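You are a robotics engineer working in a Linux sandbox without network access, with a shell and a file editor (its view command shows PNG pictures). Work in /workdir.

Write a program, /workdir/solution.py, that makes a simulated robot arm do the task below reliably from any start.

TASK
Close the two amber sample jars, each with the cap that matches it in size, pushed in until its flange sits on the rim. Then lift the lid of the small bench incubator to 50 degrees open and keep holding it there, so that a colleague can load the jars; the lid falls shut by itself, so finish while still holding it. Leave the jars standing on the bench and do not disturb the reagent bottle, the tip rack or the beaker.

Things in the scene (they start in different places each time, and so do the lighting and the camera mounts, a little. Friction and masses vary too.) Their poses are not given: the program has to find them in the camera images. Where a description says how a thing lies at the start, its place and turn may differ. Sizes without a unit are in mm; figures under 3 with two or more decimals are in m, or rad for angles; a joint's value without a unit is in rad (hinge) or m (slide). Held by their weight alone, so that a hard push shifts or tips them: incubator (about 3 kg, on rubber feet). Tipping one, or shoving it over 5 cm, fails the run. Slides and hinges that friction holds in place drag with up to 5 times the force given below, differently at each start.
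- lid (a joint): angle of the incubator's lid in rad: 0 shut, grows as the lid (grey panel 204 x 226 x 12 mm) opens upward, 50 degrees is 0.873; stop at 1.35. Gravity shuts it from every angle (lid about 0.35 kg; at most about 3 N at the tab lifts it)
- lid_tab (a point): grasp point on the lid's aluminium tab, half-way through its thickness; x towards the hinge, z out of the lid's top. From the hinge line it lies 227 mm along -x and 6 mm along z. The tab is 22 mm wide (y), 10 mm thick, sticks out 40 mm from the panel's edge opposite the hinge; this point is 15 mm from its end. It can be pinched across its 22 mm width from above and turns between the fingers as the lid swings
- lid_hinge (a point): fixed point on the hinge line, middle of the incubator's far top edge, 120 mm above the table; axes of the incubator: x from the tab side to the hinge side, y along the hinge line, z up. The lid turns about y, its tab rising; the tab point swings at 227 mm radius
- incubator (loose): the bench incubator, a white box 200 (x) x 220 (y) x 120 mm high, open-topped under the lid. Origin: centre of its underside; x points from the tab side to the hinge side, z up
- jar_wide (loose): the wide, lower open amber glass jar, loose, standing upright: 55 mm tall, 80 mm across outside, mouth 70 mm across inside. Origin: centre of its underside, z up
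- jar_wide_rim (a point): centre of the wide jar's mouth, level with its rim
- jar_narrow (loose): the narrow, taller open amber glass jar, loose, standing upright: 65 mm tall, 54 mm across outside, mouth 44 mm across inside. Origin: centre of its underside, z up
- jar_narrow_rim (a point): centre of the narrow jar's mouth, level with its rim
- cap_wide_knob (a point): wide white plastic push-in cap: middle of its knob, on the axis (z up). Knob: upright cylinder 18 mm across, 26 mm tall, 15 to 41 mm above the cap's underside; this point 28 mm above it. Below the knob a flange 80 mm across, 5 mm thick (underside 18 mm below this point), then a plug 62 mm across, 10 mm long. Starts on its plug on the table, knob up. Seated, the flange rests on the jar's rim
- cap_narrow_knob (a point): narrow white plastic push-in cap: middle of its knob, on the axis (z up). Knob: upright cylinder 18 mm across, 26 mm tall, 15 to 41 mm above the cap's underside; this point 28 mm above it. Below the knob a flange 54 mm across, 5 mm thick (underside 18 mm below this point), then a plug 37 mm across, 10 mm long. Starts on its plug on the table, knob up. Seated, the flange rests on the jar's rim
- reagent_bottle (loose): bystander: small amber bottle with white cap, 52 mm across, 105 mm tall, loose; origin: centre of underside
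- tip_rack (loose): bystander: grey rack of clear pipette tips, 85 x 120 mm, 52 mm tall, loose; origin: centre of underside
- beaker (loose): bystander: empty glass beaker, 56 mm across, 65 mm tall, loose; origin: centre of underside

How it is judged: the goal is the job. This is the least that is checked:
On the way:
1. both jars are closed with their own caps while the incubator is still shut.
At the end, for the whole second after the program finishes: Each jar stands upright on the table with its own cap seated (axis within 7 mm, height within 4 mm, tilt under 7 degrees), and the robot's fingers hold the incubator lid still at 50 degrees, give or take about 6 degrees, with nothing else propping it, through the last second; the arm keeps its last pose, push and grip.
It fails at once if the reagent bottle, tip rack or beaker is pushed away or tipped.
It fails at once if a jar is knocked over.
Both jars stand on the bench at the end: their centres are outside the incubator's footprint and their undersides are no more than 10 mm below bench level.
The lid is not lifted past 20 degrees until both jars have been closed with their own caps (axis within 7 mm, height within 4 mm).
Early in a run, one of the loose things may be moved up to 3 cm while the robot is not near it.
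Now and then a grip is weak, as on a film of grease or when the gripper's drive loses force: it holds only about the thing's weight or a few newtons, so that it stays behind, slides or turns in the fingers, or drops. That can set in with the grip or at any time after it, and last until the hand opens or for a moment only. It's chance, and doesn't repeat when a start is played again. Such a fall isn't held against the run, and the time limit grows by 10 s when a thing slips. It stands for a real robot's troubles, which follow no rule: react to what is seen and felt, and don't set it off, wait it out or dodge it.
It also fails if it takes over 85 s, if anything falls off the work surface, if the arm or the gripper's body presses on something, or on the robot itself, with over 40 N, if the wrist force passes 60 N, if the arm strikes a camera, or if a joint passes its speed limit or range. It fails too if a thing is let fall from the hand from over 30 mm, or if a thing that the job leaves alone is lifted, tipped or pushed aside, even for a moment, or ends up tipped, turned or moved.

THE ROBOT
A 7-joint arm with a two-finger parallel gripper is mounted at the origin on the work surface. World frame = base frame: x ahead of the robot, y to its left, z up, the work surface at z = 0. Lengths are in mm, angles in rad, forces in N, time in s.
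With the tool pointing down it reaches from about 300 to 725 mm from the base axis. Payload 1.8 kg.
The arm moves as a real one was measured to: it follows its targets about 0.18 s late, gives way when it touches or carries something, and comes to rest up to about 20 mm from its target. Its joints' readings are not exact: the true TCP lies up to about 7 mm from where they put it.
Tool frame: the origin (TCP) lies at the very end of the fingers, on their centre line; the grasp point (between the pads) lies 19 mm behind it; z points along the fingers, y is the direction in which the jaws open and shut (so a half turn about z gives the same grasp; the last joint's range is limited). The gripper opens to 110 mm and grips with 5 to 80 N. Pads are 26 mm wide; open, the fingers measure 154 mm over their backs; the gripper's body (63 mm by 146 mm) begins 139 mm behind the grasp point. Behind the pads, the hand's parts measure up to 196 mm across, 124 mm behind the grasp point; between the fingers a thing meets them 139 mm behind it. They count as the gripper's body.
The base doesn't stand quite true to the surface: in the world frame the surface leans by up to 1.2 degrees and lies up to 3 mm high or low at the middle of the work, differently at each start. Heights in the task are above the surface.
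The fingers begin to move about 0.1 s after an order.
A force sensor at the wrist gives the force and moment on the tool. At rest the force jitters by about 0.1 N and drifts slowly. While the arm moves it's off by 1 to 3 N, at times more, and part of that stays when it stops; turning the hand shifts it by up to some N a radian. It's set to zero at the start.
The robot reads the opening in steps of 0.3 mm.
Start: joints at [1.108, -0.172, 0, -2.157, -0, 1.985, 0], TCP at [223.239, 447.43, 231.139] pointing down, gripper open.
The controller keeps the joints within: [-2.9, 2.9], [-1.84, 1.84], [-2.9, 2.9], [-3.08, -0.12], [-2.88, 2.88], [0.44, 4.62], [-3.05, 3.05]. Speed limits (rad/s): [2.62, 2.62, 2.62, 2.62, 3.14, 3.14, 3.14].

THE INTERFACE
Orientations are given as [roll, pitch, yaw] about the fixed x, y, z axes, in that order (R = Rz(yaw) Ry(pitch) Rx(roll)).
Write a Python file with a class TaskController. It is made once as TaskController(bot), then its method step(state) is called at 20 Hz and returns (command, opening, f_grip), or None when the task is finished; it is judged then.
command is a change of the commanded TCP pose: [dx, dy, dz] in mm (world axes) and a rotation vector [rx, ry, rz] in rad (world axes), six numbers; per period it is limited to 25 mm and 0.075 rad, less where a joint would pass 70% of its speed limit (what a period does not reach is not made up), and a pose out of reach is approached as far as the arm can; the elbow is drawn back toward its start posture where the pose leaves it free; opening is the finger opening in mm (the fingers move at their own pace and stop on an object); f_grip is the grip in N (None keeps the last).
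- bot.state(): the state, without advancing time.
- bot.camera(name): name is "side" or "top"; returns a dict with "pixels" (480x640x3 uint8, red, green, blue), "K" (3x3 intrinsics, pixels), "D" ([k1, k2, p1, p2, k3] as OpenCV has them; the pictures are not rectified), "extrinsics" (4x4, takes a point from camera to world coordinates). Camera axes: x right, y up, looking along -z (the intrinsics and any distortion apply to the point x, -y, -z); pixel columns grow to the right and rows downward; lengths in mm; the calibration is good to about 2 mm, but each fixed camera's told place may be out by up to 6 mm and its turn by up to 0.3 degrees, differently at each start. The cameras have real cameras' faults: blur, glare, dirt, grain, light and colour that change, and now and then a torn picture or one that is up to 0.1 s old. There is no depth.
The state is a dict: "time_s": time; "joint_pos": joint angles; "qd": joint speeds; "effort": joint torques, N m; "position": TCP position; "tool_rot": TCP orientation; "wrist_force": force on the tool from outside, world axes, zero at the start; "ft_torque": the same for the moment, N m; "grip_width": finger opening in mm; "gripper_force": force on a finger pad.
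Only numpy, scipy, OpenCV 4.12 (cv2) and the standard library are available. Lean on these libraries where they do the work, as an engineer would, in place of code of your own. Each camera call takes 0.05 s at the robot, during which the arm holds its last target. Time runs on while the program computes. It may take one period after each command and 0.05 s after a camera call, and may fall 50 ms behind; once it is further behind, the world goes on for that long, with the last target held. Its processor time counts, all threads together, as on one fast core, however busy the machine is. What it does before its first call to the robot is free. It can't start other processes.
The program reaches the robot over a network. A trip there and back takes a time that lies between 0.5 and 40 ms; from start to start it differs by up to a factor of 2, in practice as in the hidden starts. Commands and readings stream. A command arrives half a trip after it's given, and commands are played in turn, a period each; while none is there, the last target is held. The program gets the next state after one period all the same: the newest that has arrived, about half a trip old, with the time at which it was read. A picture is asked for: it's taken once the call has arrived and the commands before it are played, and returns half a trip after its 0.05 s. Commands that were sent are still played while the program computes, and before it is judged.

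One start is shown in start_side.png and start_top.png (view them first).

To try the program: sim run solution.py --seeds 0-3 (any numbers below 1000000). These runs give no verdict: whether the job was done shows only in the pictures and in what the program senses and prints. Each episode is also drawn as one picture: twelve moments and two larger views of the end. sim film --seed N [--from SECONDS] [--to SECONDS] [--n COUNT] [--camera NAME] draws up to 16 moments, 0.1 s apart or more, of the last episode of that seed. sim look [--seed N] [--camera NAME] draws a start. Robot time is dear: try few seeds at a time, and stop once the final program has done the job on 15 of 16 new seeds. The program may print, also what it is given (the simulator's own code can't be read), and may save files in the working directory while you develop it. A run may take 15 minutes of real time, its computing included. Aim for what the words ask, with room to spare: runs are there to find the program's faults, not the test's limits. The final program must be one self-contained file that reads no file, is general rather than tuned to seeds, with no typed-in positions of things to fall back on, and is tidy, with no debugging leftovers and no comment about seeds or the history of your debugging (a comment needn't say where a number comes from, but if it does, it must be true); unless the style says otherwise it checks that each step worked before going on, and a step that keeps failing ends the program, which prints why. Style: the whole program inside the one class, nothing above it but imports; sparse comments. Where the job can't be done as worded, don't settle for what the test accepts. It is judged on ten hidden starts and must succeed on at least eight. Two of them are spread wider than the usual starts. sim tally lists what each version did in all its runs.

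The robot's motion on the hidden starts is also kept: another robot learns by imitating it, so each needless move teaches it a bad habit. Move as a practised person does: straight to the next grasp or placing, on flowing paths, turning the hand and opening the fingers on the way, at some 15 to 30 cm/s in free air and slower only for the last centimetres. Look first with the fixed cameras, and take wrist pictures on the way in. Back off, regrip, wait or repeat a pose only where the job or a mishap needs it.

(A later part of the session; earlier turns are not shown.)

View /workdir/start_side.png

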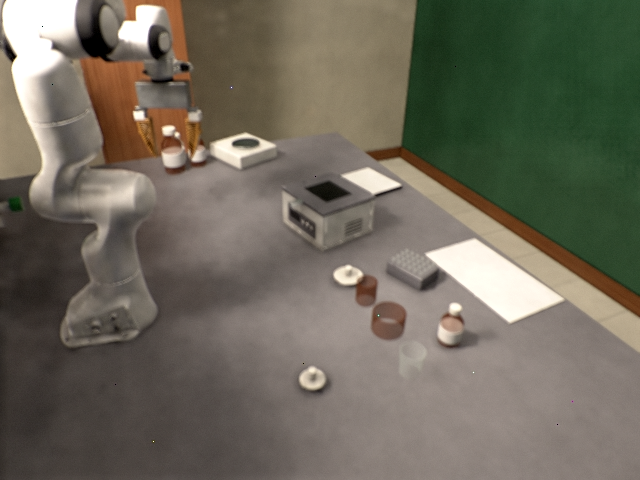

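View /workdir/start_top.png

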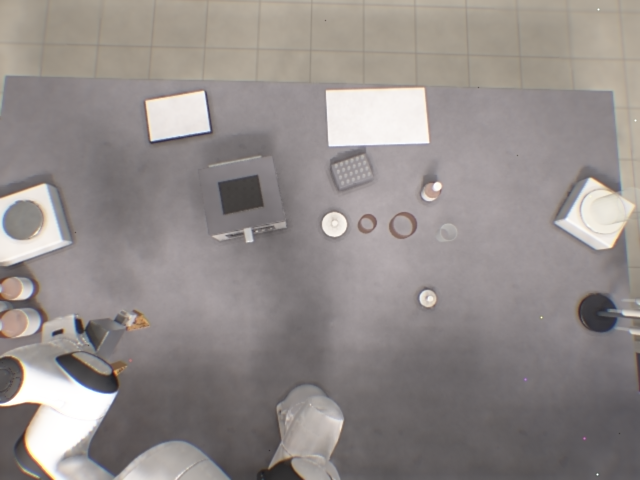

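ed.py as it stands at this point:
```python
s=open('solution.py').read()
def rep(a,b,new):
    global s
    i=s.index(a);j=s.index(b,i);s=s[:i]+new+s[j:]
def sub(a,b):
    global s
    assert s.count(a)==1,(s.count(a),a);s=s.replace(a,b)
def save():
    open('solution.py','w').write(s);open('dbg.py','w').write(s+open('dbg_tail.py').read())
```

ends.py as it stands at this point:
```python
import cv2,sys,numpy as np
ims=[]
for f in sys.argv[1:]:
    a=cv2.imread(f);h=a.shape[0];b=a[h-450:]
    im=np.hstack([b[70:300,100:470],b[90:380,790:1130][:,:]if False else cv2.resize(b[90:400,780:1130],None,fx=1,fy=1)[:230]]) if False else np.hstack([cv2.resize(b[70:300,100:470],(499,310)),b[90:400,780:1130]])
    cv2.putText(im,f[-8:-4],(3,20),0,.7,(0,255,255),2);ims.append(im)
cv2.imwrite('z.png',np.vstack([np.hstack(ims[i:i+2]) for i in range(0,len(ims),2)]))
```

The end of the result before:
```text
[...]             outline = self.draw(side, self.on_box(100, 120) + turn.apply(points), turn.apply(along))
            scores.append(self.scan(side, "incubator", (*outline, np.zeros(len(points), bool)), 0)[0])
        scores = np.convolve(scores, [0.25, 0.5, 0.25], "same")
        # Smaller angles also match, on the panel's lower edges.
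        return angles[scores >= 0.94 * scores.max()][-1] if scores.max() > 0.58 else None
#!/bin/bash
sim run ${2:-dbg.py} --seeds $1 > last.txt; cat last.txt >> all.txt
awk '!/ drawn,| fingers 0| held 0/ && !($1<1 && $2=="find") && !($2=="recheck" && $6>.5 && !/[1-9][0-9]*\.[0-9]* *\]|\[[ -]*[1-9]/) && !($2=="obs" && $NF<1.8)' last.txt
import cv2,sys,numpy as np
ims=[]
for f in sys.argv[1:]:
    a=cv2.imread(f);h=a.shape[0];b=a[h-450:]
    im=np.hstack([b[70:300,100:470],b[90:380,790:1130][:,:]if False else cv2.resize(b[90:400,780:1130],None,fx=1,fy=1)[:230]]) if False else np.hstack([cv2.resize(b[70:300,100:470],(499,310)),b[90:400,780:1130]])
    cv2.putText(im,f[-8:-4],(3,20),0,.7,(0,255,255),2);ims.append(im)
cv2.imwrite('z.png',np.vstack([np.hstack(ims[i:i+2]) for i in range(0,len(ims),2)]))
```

```bash
cd /workdir && sed -n 304,572p solution.py
```

```text
        yield from self.play(0.3)
        self.stroke(target, duration=0.6)
        rest = self.load[2]
        for _ in range(round(1.5 / self.PERIOD)):
            yield from self.tick()
            if self.load[2] - rest > 5.0:
                touched = self.tcp
                self.halt()
                if touched[2] - target[2] > 11:
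                    self.wider = 18.0
                    raise self.Mishap(f"the fingers landed on {what}")
                self.stroke(touched + 3 * self.UP, duration=0.2)
                yield from self.play()
                return touched
            if not self.strokes and np.linalg.norm(self.tcp - target) < 4.0:
                return None

    def grip(self, width, force, what):
        self.opening, self.force = 0.0, force
        self.feedback = np.zeros((3, 3))
        widths = []
        while len(widths) < 30 and not (len(widths) > 4 and widths[-1] < width + 3 and np.ptp(widths[-3:]) < 0.4):
            yield from self.tick()
            widths.append(self.state["grip_width"])
        self.feedback = np.eye(3)
        if not 0.45 * width < widths[-1] < width + 3:
            raise self.Mishap(f"the fingers missed {what}")
        self.holding = what, width

    def release(self):
        width, self.holding, self.opening = self.holding[1], None, self.KNOB_OPENING
        self.stroke(self.tcp, duration=0.15)
        self.feedback = np.zeros((3, 3))
        for _ in range(20):
            yield from self.tick()
            if self.state["grip_width"] > width + 2:
                break
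        self.feedback = np.eye(3)

    # ---- servo ----

    def start_servo(self):
        self.base = np.r_[self.tcp, self.state["tool_rot"][2]]
        self.path, self.pace, self.expected = self.base.copy(), np.zeros(4), self.tcp
        self.sent, self.sent_turn = self.tcp, Rotation.from_matrix(self.tool)
        self.history = [np.r_[self.state["time_s"], self.tcp]]
        self.strokes, self.holding = [], None
        self.trim, self.slack = np.zeros(3), np.zeros(7)
        # Projects the tracking error on the directions in which it is corrected.
        self.feedback = np.eye(3)
        self.opening, self.force = self.state["grip_width"], 20.0

    @property
    def tcp(self):
        return np.array(self.state["position"], float)

    @property
    def tool(self):
        return Rotation.from_euler("xyz", self.state["tool_rot"]).as_matrix()

    @property
    def load(self):
        return np.array(self.state["wrist_force"], float)

    @property
    def goal(self):
        return self.base + sum(move for move, _, _ in self.strokes)

    @property
    def reference(self):
        return self.base + sum(move * self.ease(done / count) for move, done, count in self.strokes)

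    @property
    def remaining(self):
        return max((count - done for _, done, count in self.strokes), default=0) * self.PERIOD

    @staticmethod
    def ease(share):
        return 0.5 - 0.5 * np.cos(np.pi * min(share, 1.0))

    def stroke(self, position, yaw=None, duration=None):
        move = np.r_[position, self.goal[3] if yaw is None else yaw] - self.goal
        needed = max(0.3 + np.linalg.norm(move[:3]) / self.SPEED, abs(move[3]) / 0.8)
        self.strokes.append((move, 0, int(np.ceil((duration or needed) / self.PERIOD - 1e-6))))

    def halt(self):
        self.base, self.strokes = self.reference, []

    def play(self, overlap=0.0):
        while self.remaining > overlap + 1e-6:
            yield from self.tick()

    def pause(self, seconds):
        for _ in range(round(seconds / self.PERIOD)):
            yield from self.tick()

    def settle(self):
        yield from self.play()
        for _ in range(round(0.8 / self.PERIOD)):
            before = self.tcp
            yield from self.tick()
            if np.linalg.norm(self.tcp - self.goal[:3]) < 4.0 and np.linalg.norm(self.tcp - before) < 0.8:
                return

    def arm_model(self):
        """The TCP's Jacobian and the arm's joint-space stiffness, damping and inertia, in SI units."""
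        turn, origin, axes, origins = np.eye(3), np.zeros(3), [], []
        for angle, (offset, length, twist) in zip(self.state["joint_pos"], self.LINKS):
            origin = origin + offset * turn[:, 0]
            turn = turn @ Rotation.from_euler("XZ", [twist * np.pi / 2, angle]).as_matrix()
            origin = origin + length * turn[:, 2]
            axes.append(turn[:, 2])
            origins.append(origin)
        axes, origins = np.array(axes), np.array(origins)

        def jacobian(point):
            return np.vstack([np.cross(axes, point - origins).T, axes.T])

        flange = jacobian(origin + 0.107 * axes[6])
        elbow, wrist = jacobian(origins[3])[:3] * (np.arange(7) < 3), jacobian(origins[5])[:3] * (np.arange(7) < 5)
        stiffness = flange.T * self.TOOL_SPRING @ flange + np.diag(self.JOINT_SPRING)
        damping = flange.T * self.TOOL_DAMPER @ flange + np.diag(self.JOINT_DAMPER)
        inertia = 6.0 * elbow.T @ elbow + 4.0 * wrist.T @ wrist + 2.5 * flange[:3].T @ flange[:3] + 0.1 * np.eye(7)
        return jacobian(self.tcp / 1000), stiffness, damping, inertia

    def tick(self):
        """One period: follow the strokes, leading the arm by what its friction, damping and inertia hold it back."""
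        if self.holding and self.state["grip_width"] < 0.4 * self.holding[1]:
            what, self.holding = self.holding[0], None
            raise self.Mishap(f"{what} slipped from the fingers")
        self.base = self.base + sum(move for move, done, count in self.strokes if done + 1 >= count)
        self.strokes = [(move, done + 1, count) for move, done, count in self.strokes if done + 1 < count]
        reference, now = self.reference, self.state["time_s"]

        rate, dt = self.SMOOTHING, self.PERIOD
        accel = (rate ** 2 * (reference - self.path) - (2 * rate + rate ** 2 * dt) * self.pace) / (1 + rate * dt) ** 2
        self.pace = self.pace + accel * dt
        self.path = self.path + self.pace * dt
        self.history = self.history[-8:] + [np.r_[now, self.path[:3]]]
        times, *track = np.array(self.history).T
        self.expected = np.array([np.interp(now - self.DELAY, times, column) for column in track])
        error = self.feedback @ (self.expected - self.tcp)
        self.trim = np.clip(self.trim + 0.06 * error, -20, 20)

        jacobian, stiffness, damping, inertia = self.arm_model()
        inverse, to_si = np.linalg.pinv(jacobian), np.diag([1e-3] * 3 + [1.0] * 3)[:, [0, 1, 2, 5]]
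        speeds = inverse @ to_si @ self.pace
        drift = (np.eye(7) - inverse @ jacobian) @ self.state["qd"]
        wanted = speeds + drift + inverse[:, :3] @ error * 2e-3
        # Friction changes side as a joint's wanted motion reverses.
        self.slack = np.clip(self.slack + np.clip(wanted * dt / 0.0012, -0.8, 0.8), -1, 1)
        torque = self.FRICTION * self.slack + damping @ (speeds + drift) + inertia @ inverse @ to_si @ accel
        lead = jacobian @ np.linalg.solve(stiffness, torque)
        position = self.path[:3] + 1000 * lead[:3] + self.trim + 0.4 * error
        turn = Rotation.from_rotvec(lead[3:]) * Rotation.from_euler("xyz", [np.pi, 0.0, self.path[3]])

        move, twist = position - self.sent, (turn * self.sent_turn.inv()).as_rotvec()
        move, twist = move / max(1.0, np.linalg.norm(move) / 24), twist / max(1.0, np.linalg.norm(twist) / 0.07)
        self.sent, self.sent_turn = self.sent + move, Rotation.from_rotvec(twist) * self.sent_turn
        yield np.r_[move, twist], self.opening, self.force

    # ---- estimation ----

    def observe(self, error, sigma, gate=np.inf):
        """Kalman update towards error(x) = 0, unless that is more than gate deviations away."""
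        miss = error(self.x)
        slope = np.stack([(error(self.x + d) - miss) / 1e-4 for d in 1e-4 * np.eye(len(self.x))], axis=1)
        weight = np.linalg.inv(slope @ self.cov @ slope.T + np.diag(np.square(sigma)))
        if miss @ weight @ miss > gate ** 2:
            return False
        gain = self.cov @ slope.T @ weight
        self.x = self.x - gain @ miss
        self.cov = self.cov - gain @ slope @ self.cov
        return True

    def forget(self, part, value, sigma):
        self.x[part] = value
        self.cov[part, :] = self.cov[:, part] = 0.0
        self.cov[part, part] = np.diag(np.square(sigma))

    def on_bench(self, place, height, x=None):
        level, lean_x, lean_y = (self.x if x is None else x)[self.BENCH]
        foot = level + lean_x * (place[0] - self.MIDDLE[0]) + lean_y * (place[1] - self.MIDDLE[1])
        return np.array([place[0] - lean_x * height, place[1] - lean_y * height, foot + height])

    def where(self, name, height=None, x=None):
        place = (self.x if x is None else x)[self.PLACE[name]]
        return self.on_bench(place, place[2] + (self.MARK[name] if height is None else height), x)

    def on_box(self, along, height):
        place = self.x[self.PLACE["incubator"]][:2] + along * np.array([np.cos(self.box_yaw), np.sin(self.box_yaw)])
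        return self.on_bench(place, height)

    def arm_error(self, point, x):
        cos, sin = point[:2] / np.hypot(*point[:2])
        turn = np.array([[cos, -sin, 0], [sin, cos, 0], [0, 0, 1]])
        return turn @ x[self.ARM] + x[self.ARM_SLOPE].reshape(3, 3) @ (point - self.MIDDLE)

    def to_arm(self, point):
        return point - self.arm_error(point, self.x)

    def held(self, x):
        return self.tcp + self.arm_error(self.tcp, x) + self.tool @ x[self.IN_HAND]

    def survey(self):
        missing = list(self.MARK)
        for _ in range(self.TRIES):
            top, side = self.look("top", 2), self.look("side", 2)
            self.side_camera = side["extrinsics"][:3, 3]
            missing = [name for name in missing if not self.find(top, side, name)]
            if not missing:
                return
        raise self.Stop("can't see " + ", ".join(missing))

    def find(self, top, side, name, on_jar=False):
        """Search the bench for a thing, for a cap also the top of its jar if asked, and enter it in the filter."""
        found = list(self.candidates(top, side, name, 0.0))
        if on_jar:
            jar = self.JAR_OF[name]
            raised = self.candidates(top, side, name, self.JAR_SIZE[jar][1] - 0.5 * self.PLUG)
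            found += [c for c in raised if np.linalg.norm((c[1] - self.where(jar))[:2]) < 35]
        score, place, yaw = max(found, key=lambda c: c[0], default=(0.0, None, None))
        if score < (0.68 if on_jar else 0.58):
            return False
        if name == "incubator":
            self.box_yaw = yaw
        self.forget(self.PLACE[name], place, [30.0, 30.0, 6.0 if place[2] else 0.01])
        for view in (top, side):
            self.enter(view, name, *self.spot(view, name, self.where(name), 8))
            self.sightings[name, view["name"]] = view
        return True

    def enter(self, view, name, score, pixel):
        noise = np.array(self.PIXEL_NOISE[view["name"]]) * max(1.0, 0.8 / max(score, 0.1)) ** 4
        return self.observe(lambda x: self.project(view, self.where(name, x=x), x) - pixel, noise, 3.5)

    def compare(self, view, name, mark, reach):
        """Score, earlier score and pixel of a thing, less the bias the same edges had when it was last located."""
        earlier, before, bias = self.sightings[name, view["name"]], 0.8, 0.0
        seen = self.unhidden(view, name, mark)
        score, pixel = self.spot(view, name, mark, reach, seen=seen)
        unmoved = self.spot(view, name, mark, 0, seen=seen)
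        if unmoved[0] > score - 0.12:
            score, pixel = unmoved
        if earlier:
            before, bias = self.spot(earlier, name, self.where(name), 0, seen=seen)
            bias = bias - self.project(earlier, self.where(name))
        return score, before, pixel - bias

    def recheck(self, view, name):
        """Follow a thing that has been moved since it was last located; false if the view doesn't show it."""
        score, before, pixel = self.compare(view, name, self.where(name), 17)
        shift = pixel - self.project(view, self.where(name))
        if score < max(0.45, 0.68 * before):
            return False
        if np.linalg.norm(shift) < (1.0 if view["name"] == "top" else 2.2):
            return True
        self.forget(self.PLACE[name], self.x[self.PLACE[name]], [30.0, 30.0, 0.01])
        self.enter(view, name, score, pixel)
        other = self.look("top" if view["name"] == "side" else "side")
        if name == "incubator":
            self.box_yaw = self.lid_yaw(view, self.where(name), self.box_yaw)
        score, pixel = self.spot(other, name, self.where(name), 3)
        agrees = score > 0.6 and self.enter(other, name, score, pixel)
        self.sightings[name, view["name"]] = view
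        self.sightings[name, other["name"]] = other if agrees else None
        return True

    def measure_held(self, view, cap):
```

```bash
cd /workdir && python3 -c "
from ed import *
sub('(1.0 if view[\"name\"] == \"top\" else 2.2)','(1.0 if view[\"name\"] == \"top\" else 3.2)')
save()" && sim run solution.py --seeds 1008-1015; python3 ends.py $(for s in $(seq 1008 1015); do ls -t pics/film_${s}_*.png | head -1; done)
```

```text
seed 1008: ran (35.74 s, 0.53 s of it while the program computed)
  peaks (forces smoothed over 0.04 s; joint_speed as a share of its limit): {'wrist_N': 6.88, 'joint_speed': 0.3}
  printed:
    Going back for cap_narrow: not seated.
    Both jars are closed and the lid is held open, seen at 49 degrees.
seed 1009: ran (22.61 s, 0.48 s of it while the program computed)
  peaks (forces smoothed over 0.04 s; joint_speed as a share of its limit): {'wrist_N': 8.65, 'joint_speed': 0.39}
  printed:
    Both jars are closed and the lid is held open, seen at 49 degrees.
seed 1010: ran (28.25 s, 0.63 s of it while the program computed)
  peaks (forces smoothed over 0.04 s; joint_speed as a share of its limit): {'wrist_N': 7.05, 'joint_speed': 0.39}
  printed:
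    Trying again: cap_wide slipped from the fingers.
    Trying again: cap_wide slipped from the fingers.
    Both jars are closed and the lid is held open, seen at 50 degrees.
seed 1011: ran (23.15 s, 0.52 s of it while the program computed)
  peaks (forces smoothed over 0.04 s; joint_speed as a share of its limit): {'wrist_N': 8.87, 'joint_speed': 0.33}
  printed:
    Both jars are closed and the lid is held open, seen at 50 degrees.
seed 1012: ran (83.82 s, 1.04 s of it while the program computed)
  peaks (forces smoothed over 0.04 s; joint_speed as a share of its limit): {'wrist_N': 7.89, 'joint_speed': 0.39}
  printed:
    Going back for cap_narrow: not seated.
    Trying again: cap_narrow keeps landing on the rim.
    Going back for cap_narrow: not seated.
    Going back for cap_narrow: not seated.
    Going back for cap_narrow: not seated.
    Stopped: a cap won't stay seated
seed 1013: ran (22.54 s, 0.6 s of it while the program computed)
  peaks (forces smoothed over 0.04 s; joint_speed as a share of its limit): {'wrist_N': 6.79, 'joint_speed': 0.38}
  printed:
    Both jars are closed and the lid is held open, seen at 50 degrees.
seed 1014: ran (22.24 s, 0.56 s of it while the program computed)
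  peaks (forces smoothed over 0.04 s; joint_speed as a share of its limit): {'wrist_N': 7.89, 'joint_speed': 0.28}
  printed:
    Both jars are closed and the lid is held open, seen at 49 degrees.
seed 1015: ran (22.78 s, 0.53 s of it while the program computed)
  peaks (forces smoothed over 0.04 s; joint_speed as a share of its limit): {'wrist_N': 7.44, 'joint_speed': 0.37}
  printed:
    Both jars are closed and the lid is held open, seen at 50 degrees.
seed 1008 drawn, picture: /workdir/pics/film_67_1008.png
seed 1009 drawn, picture: /workdir/pics/film_67_1009.png
seed 1010 drawn, picture: /workdir/pics/film_67_1010.png
seed 1011 drawn, picture: /workdir/pics/film_67_1011.png
seed 1012 drawn, picture: /workdir/pics/film_67_1012.png
seed 1013 drawn, picture: /workdir/pics/film_67_1013.png
seed 1014 drawn, picture: /workdir/pics/film_67_1014.png
seed 1015 drawn, picture: /workdir/pics/film_67_1015.png
8 run
ls: cannot access 'pics/film_1008_*.png': No such file or directory
ls: cannot access 'pics/film_1009_*.png': No such file or directory
ls: cannot access 'pics/film_1010_*.png': No such file or directory
ls: cannot access 'pics/film_1011_*.png': No such file or directory
ls: cannot access 'pics/film_1012_*.png': No such file or directory
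ls: cannot access 'pics/film_1013_*.png': No such file or directory
ls: cannot access 'pics/film_1014_*.png': No such file or directory
ls: cannot access 'pics/film_1015_*.png': No such file or directory
Traceback (most recent call last):
  File "/workdir/ends.py", line 7, in <module>
    cv2.imwrite('z.png',np.vstack([np.hstack(ims[i:i+2]) for i in range(0,len(ims),2)]))
                        ~~~~~~~~~^^^^^^^^^^^^^^^^^^^^^^^^^^^^^^^^^^^^^^^^^^^^^^^^^^^^^^
ValueError: need at least one array to concatenate
```

View /workdir/pics/film_67_1012.png

```bash
cd /workdir && cat dbg_tail.py; cat show.py; ls logs | tail -5
```

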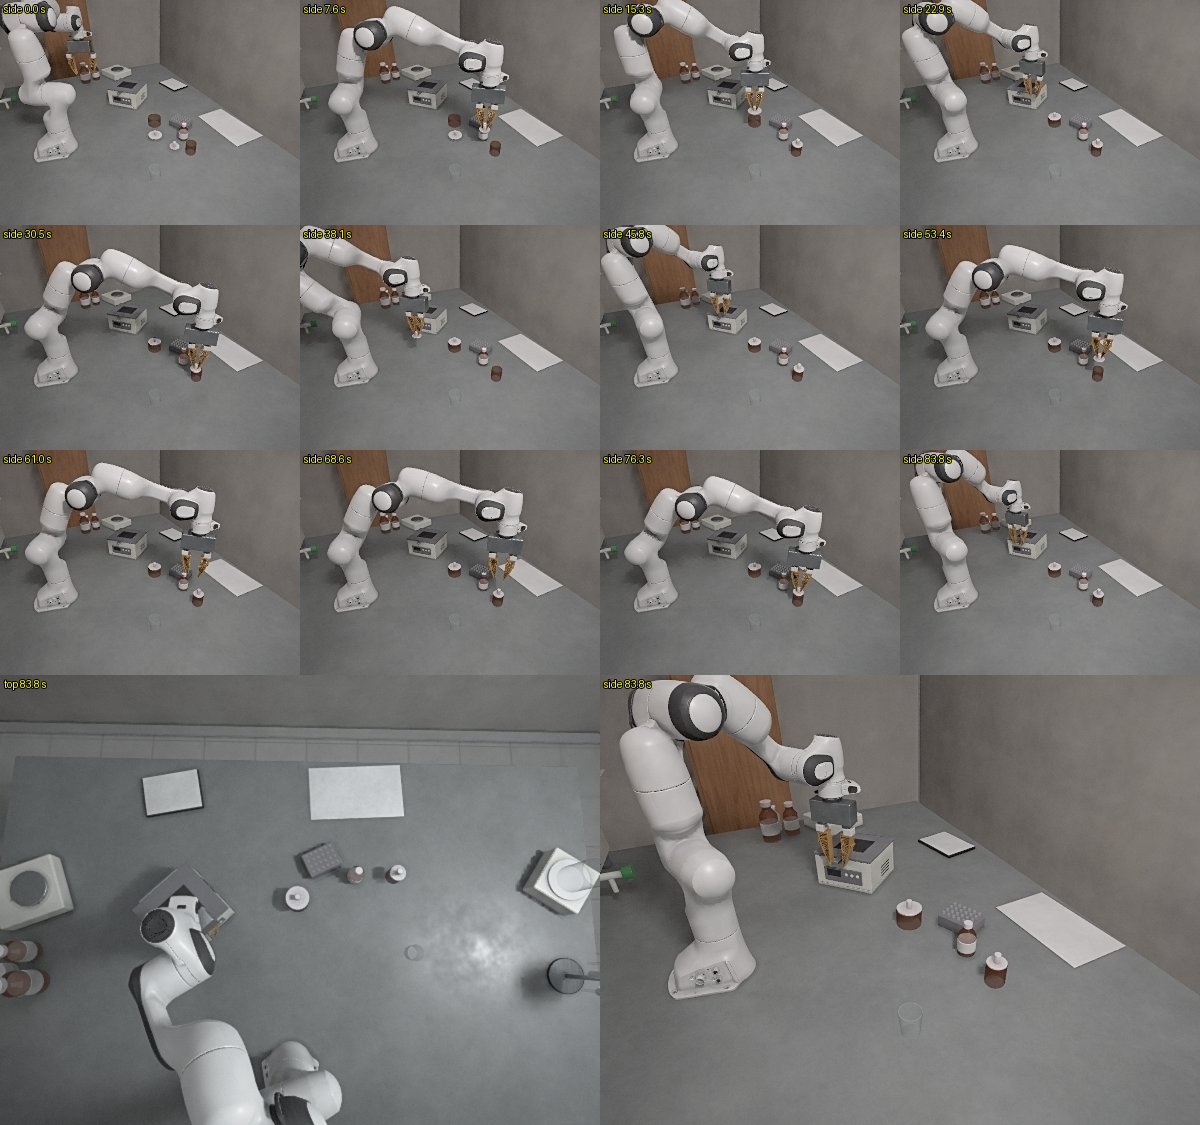

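```text

import pickle, time, os, sys
np.set_printoptions(precision=2, suppress=True, linewidth=200)
Base = TaskController
class TaskController(Base):
    def __init__(s, bot):
        Base.__init__(s, bot); s.log=[]; s.pics=[]; s.id='%d'%(time.time()*1000%1e8); print('id', s.id)
    def note(s,*a):
        print('%.2f'%s.state['time_s'], *[round(float(x),2) if isinstance(x,(float,np.floating)) else x for x in a])
    def look(s,c,frames=1):
        v=Base.look(s,c,frames); s.pics.append((s.state,{k:v[k] for k in ('pixels','K','D','extrinsics','name')},s.x.copy(),s.box_yaw)); return v
    def step(s,st):
        r=Base.step(s,st)
        g=s.program;names=[]
        while g is not None and hasattr(g,'gi_code'): names.append(g.gi_code.co_name); g=g.gi_yieldfrom
        s.log.append((s.state,s.reference,s.expected.copy(),s.trim.copy(),s.sent.copy(),'.'.join(names[2:-1])))
        if r is None: pickle.dump((s.log,s.pics),open('/workdir/logs/%s.pkl'%s.id,'wb'))
        return r
    def press(s,seat):
        yield from Base.press(s,seat); s.note('pressed',s.tcp-seat,s.load,s.state['grip_width'])
    def compare(s,v,n,m,r):
        o=Base.compare(s,v,n,m,r); s.note('cmp',n,v['name'],o[1],o[0],o[2]-s.project(v,m)); return o
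    def observe(s,e,sig,gate=np.inf):
        m=e(s.x);ok=Base.observe(s,e,sig,gate); s.note('ob',m,np.array(sig),ok); return ok
from common import *
import sys
from solution import TaskController as T
np.set_printoptions(precision=1,suppress=True,linewidth=220)
L,P=pickle.load(open('logs/%s.pkl'%sys.argv[1],'rb'))
if len(sys.argv)>2:
  a,b,k=float(sys.argv[2]),float(sys.argv[3]),int(sys.argv[4])
  for s,ref,ex,trim,sent,n in [l for l in L if a<=l[0]['time_s']<=b][::k]:
    print('%.2f'%s['time_s'],n,s['position'],'e',s['position']-ex,'trim',trim,'F',s['wrist_force'],(s['ft_torque']*100).round(),'w %.1f %.0f'%(s['grip_width'],s['gripper_force']))
ims=[]
for s,v,x,yaw in P[2:]:
    u,w=proj(v,s['position']+[0,0,-20]).astype(int)
    im=cv2.getRectSubPix(v['pixels'],(80,90),(float(u),float(w)));im=cv2.resize(im,None,fx=4,fy=4,interpolation=cv2.INTER_CUBIC)
    cv2.putText(im,'%.1f'%s['time_s'],(3,20),0,.7,(255,255,0),2)
    if v['name']=='side': ims.append(im)
while len(ims)%5: ims.append(ims[0]*0)
cv2.imwrite('z.png',np.vstack([np.hstack(ims[i:i+5]) for i in range(0,len(ims),5)])[...,::-1])
21473813.pkl
21474070.pkl
21475270.pkl
21479445.pkl
21906208.pkl
```

```bash
cd /workdir && cat >> dbg_tail.py <<'E'
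    def is_askew(s,top,side,cap):
        r=Base.is_askew(s,top,side,cap)
        mark=s.seated_mark(cap); a,tp=s.spot(top,cap,mark,6); b,sp=s.spot(side,cap,mark,3)
        s.note('askew',cap,r,a,tp-s.project(top,mark),b,sp-s.project(side,mark),mark); return r
E
python3 -c "
from ed import *
save()"; sim run dbg.py --seeds 1012 ; sim run dbg.py --seeds 1008
```

```text
seed 1012: ran (37.43 s, 0.58 s of it while the program computed)
  peaks (forces smoothed over 0.04 s; joint_speed as a share of its limit): {'wrist_N': 7.12, 'joint_speed': 0.38}
  printed:
    id 22265896
    0.21 ob [ 1.33 -0.6 ] [0.2 0.2] True
    0.21 ob [1.98 1.47] [0.93 2.09] True
    0.21 ob [-2.05  0.27] [0.2 0.2] True
    0.21 ob [1.06 2.06] [0.2  0.45] True
    0.21 ob [-0.25  0.31] [0.2 0.2] True
    0.21 ob [-0.11  1.1 ] [0.2  0.45] True
    0.21 ob [-0.19 -0.06] [0.2 0.2] True
    0.21 ob [ 0.02 -0.21] [0.2  0.45] True
    0.21 ob [ 0.15 -0.01] [0.2 0.2] True
    0.21 ob [-0.12 -0.17] [0.2  0.45] True
    4.38 cmp cap_narrow side 0.79 0.77 [-0.01  0.02]
    5.93 ob [ 1.47 -6.34] [0.4 0.4] True
    5.98 ob [1.66] [0.2] True
    5.98 cmp cap_narrow side 0.89 0.82 [0.54 0.18]
    5.98 ob [-0.54 -0.18] [1.  0.9] True
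    6.04 cmp incubator top 0.84 0.83 [-0.    0.02]
    6.04 cmp jar_wide top 0.89 0.87 [-0.04 -0.08]
    6.04 cmp jar_narrow top 0.9 0.58 [-13.57   1.94]
    6.04 cmp cap_wide top 0.93 0.44 [17.    5.05]
    6.04 cmp jar_narrow side 0.88 0.88 [9.35 4.71]
    6.04 ob [-9.35 -4.71] [0.2  0.45] True
    8.14 ob [0.61] [0.2] True
    8.14 cmp cap_narrow side 0.88 0.77 [0.04 2.17]
    8.14 ob [-0.04 -2.17] [1.  0.9] True
    8.14 cmp jar_narrow side 0.61 0.85 [-0.08 -0.52]
    8.74 pressed [ 1.62  0.2  12.79] [-1.16  1.43  6.8 ] 13.61
    9.99 pressed [-0.55  0.25  4.23] [-0.96  0.73  3.42] 13.61
    9.99 ob [4.25] [1.5] True
    11.79 cmp cap_wide side 0.89 0.87 [-0.01 -0.03]
    13.29 ob [-0.17 -6.21] [0.4 0.4] True
    13.35 ob [-0.1] [0.2] True
    13.35 cmp cap_wide side 0.9 0.85 [ 0.72 -0.  ]
    13.35 ob [-0.72  0.  ] [1.  0.9] True
    13.40 cmp incubator top 0.84 0.84 [ 0.06 -0.01]
    13.40 cmp jar_wide top 0.89 0.57 [ 0.22 -0.32]
    13.40 cmp jar_wide side 0.0 0.0 [0. 0.]
    15.50 ob [0.5] [0.2] True
    15.50 cmp cap_wide side 0.9 0.88 [0.15 0.45]
    15.50 ob [-0.15 -0.45] [1.  0.9] True
    15.50 cmp jar_wide side 0.9 0.89 [ 0.01 -0.05]
    16.65 pressed [ 1.09  0.25 -1.07] [-1.09  0.63  5.39] 13.86
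    16.65 ob [-1.02] [1.5] True
    16.85 cmp incubator top 0.84 0.82 [ 0.01 -0.02]
    20.01 askew cap_wide False 0.93 [-0.15 -0.66] 0.86 [0.79 0.19] [545.94  -8.7   61.53]
    20.01 askew cap_narrow True 0.88 [-1.62 -1.62] 0.73 [ 1.   -1.23] [ 621.8  -346.09   75.67]
    Going back for cap_narrow: not seated.
    20.61 ob [-0.13 -0.05] [0.2 0.2] True
    20.61 ob [-0.7  -2.28] [0.34 0.77] True
    24.01 cmp cap_narrow side 0.67 0.68 [-0.02  0.05]
    25.36 ob [ 1.42 -7.4 ] [0.4 0.4] True
    25.41 ob [-0.19] [0.2] True
    25.41 cmp cap_narrow side 0.87 0.84 [-0.02  0.47]
    25.41 ob [ 0.02 -0.47] [1.  0.9] True
    25.46 cmp incubator top 0.84 0.82 [-0.26  0.23]
    26.87 ob [-0.28] [0.2] True
    26.87 cmp cap_narrow side 0.87 0.86 [-0.05 -0.37]
    26.87 ob [0.05 0.37] [1.  0.9] True
    26.87 cmp jar_narrow side 0.62 0.87 [ 0.47 -0.31]
    27.57 pressed [1.35 0.74 8.45] [-1.11  1.39  5.94] 13.36
    29.17 pressed [ 0.08 -0.08 -0.64] [-1.25  1.14  5.06] 13.36
    29.17 ob [-0.59] [1.5] True
    29.37 cmp incubator top 0.84 0.82 [-0.26  0.23]
    33.97 askew cap_wide False 0.93 [-0.16 -0.65] 0.85 [0.77 0.22] [545.73  -8.89  61.43]
    33.97 askew cap_narrow False 0.9 [-1.14 -1.22] 0.75 [ 0.87 -0.68] [ 621.76 -346.14   75.29]
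    Both jars are closed and the lid is held open, seen at 48 degrees.
seed 1012 drawn, picture: /workdir/pics/film_68_1012.png
1 run
seed 1008: ran (35.78 s, 0.62 s of it while the program computed)
  peaks (forces smoothed over 0.04 s; joint_speed as a share of its limit): {'wrist_N': 6.89, 'joint_speed': 0.3}
  printed:
    id 22324658
    0.21 ob [-0.16  0.87] [0.2 0.2] True
    0.21 ob [ 1.75 -0.18] [0.38 0.86] True
    0.21 ob [ 0.02 -0.3 ] [0.2 0.2] True
    0.21 ob [-0.01 -0.64] [0.2  0.45] True
    0.21 ob [ 0.01 -0.43] [0.2 0.2] True
    0.21 ob [ 0.05 -1.21] [0.2  0.45] True
    0.21 ob [-0.17  0.33] [0.2 0.2] True
    0.21 ob [ 0.13 -1.42] [0.2  0.45] True
    0.21 ob [0.17 0.08] [0.2 0.2] True
    0.21 ob [ 0.23 -0.38] [0.21 0.46] True
    4.72 cmp cap_narrow side 0.79 0.77 [-1.25 -8.38]
    4.72 ob [1.25 8.38] [0.23 0.53] True
    6.48 ob [ 0.83 -6.21] [0.4 0.4] True
    6.53 ob [2.63] [0.2] True
    6.53 cmp cap_narrow side 0.84 0.83 [ 0.69 -0.05]
    6.53 ob [-0.69  0.05] [1.  0.9] True
    6.58 cmp incubator top 0.84 0.83 [0.   0.01]
    6.58 cmp jar_wide top 0.9 0.89 [0.01 0.  ]
    6.58 cmp jar_narrow top 0.9 0.59 [-0.1  -0.09]
    6.58 cmp cap_wide top 0.93 0.36 [ 0.07 -0.12]
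    6.58 cmp jar_narrow side 0.89 0.83 [-0.15  0.05]
    8.84 ob [-0.55] [0.2] True
    8.84 cmp cap_narrow side 0.84 0.53 [1.53 1.57]
    8.84 ob [-1.53 -1.57] [1.  0.9] True
    8.84 cmp jar_narrow side 0.9 0.87 [ 0.02 -0.06]
    9.99 pressed [ 1.49 -1.11 -0.97] [-1.24  0.21  5.37] 15.12
    9.99 ob [-0.96] [1.5] True
    11.34 cmp cap_wide side 0.89 0.87 [-0.04 -0.05]
    12.79 ob [-0.19 -6.78] [0.4 0.4] True
    12.84 ob [-0.19] [0.2] True
    12.84 cmp cap_wide side 0.9 0.86 [-0.05 -0.07]
    12.84 ob [0.05 0.07] [1.  0.9] True
    12.89 cmp incubator top 0.84 0.84 [0.   0.01]
    12.89 cmp jar_wide top 0.9 0.89 [-0. -0.]
    15.80 ob [0.23] [0.2] True
    15.80 cmp cap_wide side 0.9 0.67 [0.7  0.86]
    15.80 ob [-0.7  -0.86] [1.  0.9] True
    15.80 cmp jar_wide side 0.9 0.88 [-0.01  0.02]
    16.60 pressed [ 0.75 -0.07  1.52] [-0.74  0.61  2.75] 15.12
    16.60 ob [1.53] [1.5] True
    16.80 cmp incubator top 0.84 0.83 [0.03 0.  ]
    20.46 askew cap_wide False 0.92 [-0.67 -0.63] 0.8 [ 0.73 -0.16] [661.65 -39.2   61.6 ]
    20.46 askew cap_narrow True 0.89 [ 0.96 -3.1 ] 0.63 [4.87 0.42] [ 544.6  -194.9    68.23]
    Going back for cap_narrow: not seated.
    21.06 ob [ 0.46 -0.21] [0.2 0.2] True
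    21.06 ob [-0.68 -1.92] [0.39 0.88] True
    23.91 cmp cap_narrow side 0.65 0.64 [-0.01  0.03]
    25.21 ob [ 0.96 -7.74] [0.4 0.4] True
    25.26 ob [0.23] [0.2] True
    25.26 cmp cap_narrow side 0.85 0.63 [0.04 0.4 ]
    25.26 ob [-0.04 -0.4 ] [1.  0.9] True
    25.31 cmp incubator top 0.84 0.83 [0.02 0.02]
    26.77 ob [0.05] [0.2] True
    26.77 cmp cap_narrow side 0.86 0.63 [0.22 0.18]
    26.77 ob [-0.22 -0.18] [1.  0.9] True
    26.77 cmp jar_narrow side 0.9 0.9 [ 3.6  -0.75]
    26.77 ob [-3.6   0.75] [0.2  0.45] True
    28.07 pressed [ 1.38 -0.32 -0.74] [-0.78  0.34  4.83] 15.12
    28.07 ob [-0.74] [1.5] True
    28.27 cmp incubator top 0.84 0.82 [0.03 0.02]
    32.33 askew cap_wide False 0.92 [-0.66 -0.64] 0.8 [ 0.73 -0.19] [661.73 -39.24  61.56]
    32.33 askew cap_narrow False 0.89 [ 0.07 -0.49] 0.66 [0.97 0.3 ] [ 554.33 -196.11   68.35]
    Both jars are closed and the lid is held open, seen at 49 degrees.
seed 1008 drawn, picture: /workdir/pics/film_69_1008.png
1 run
```

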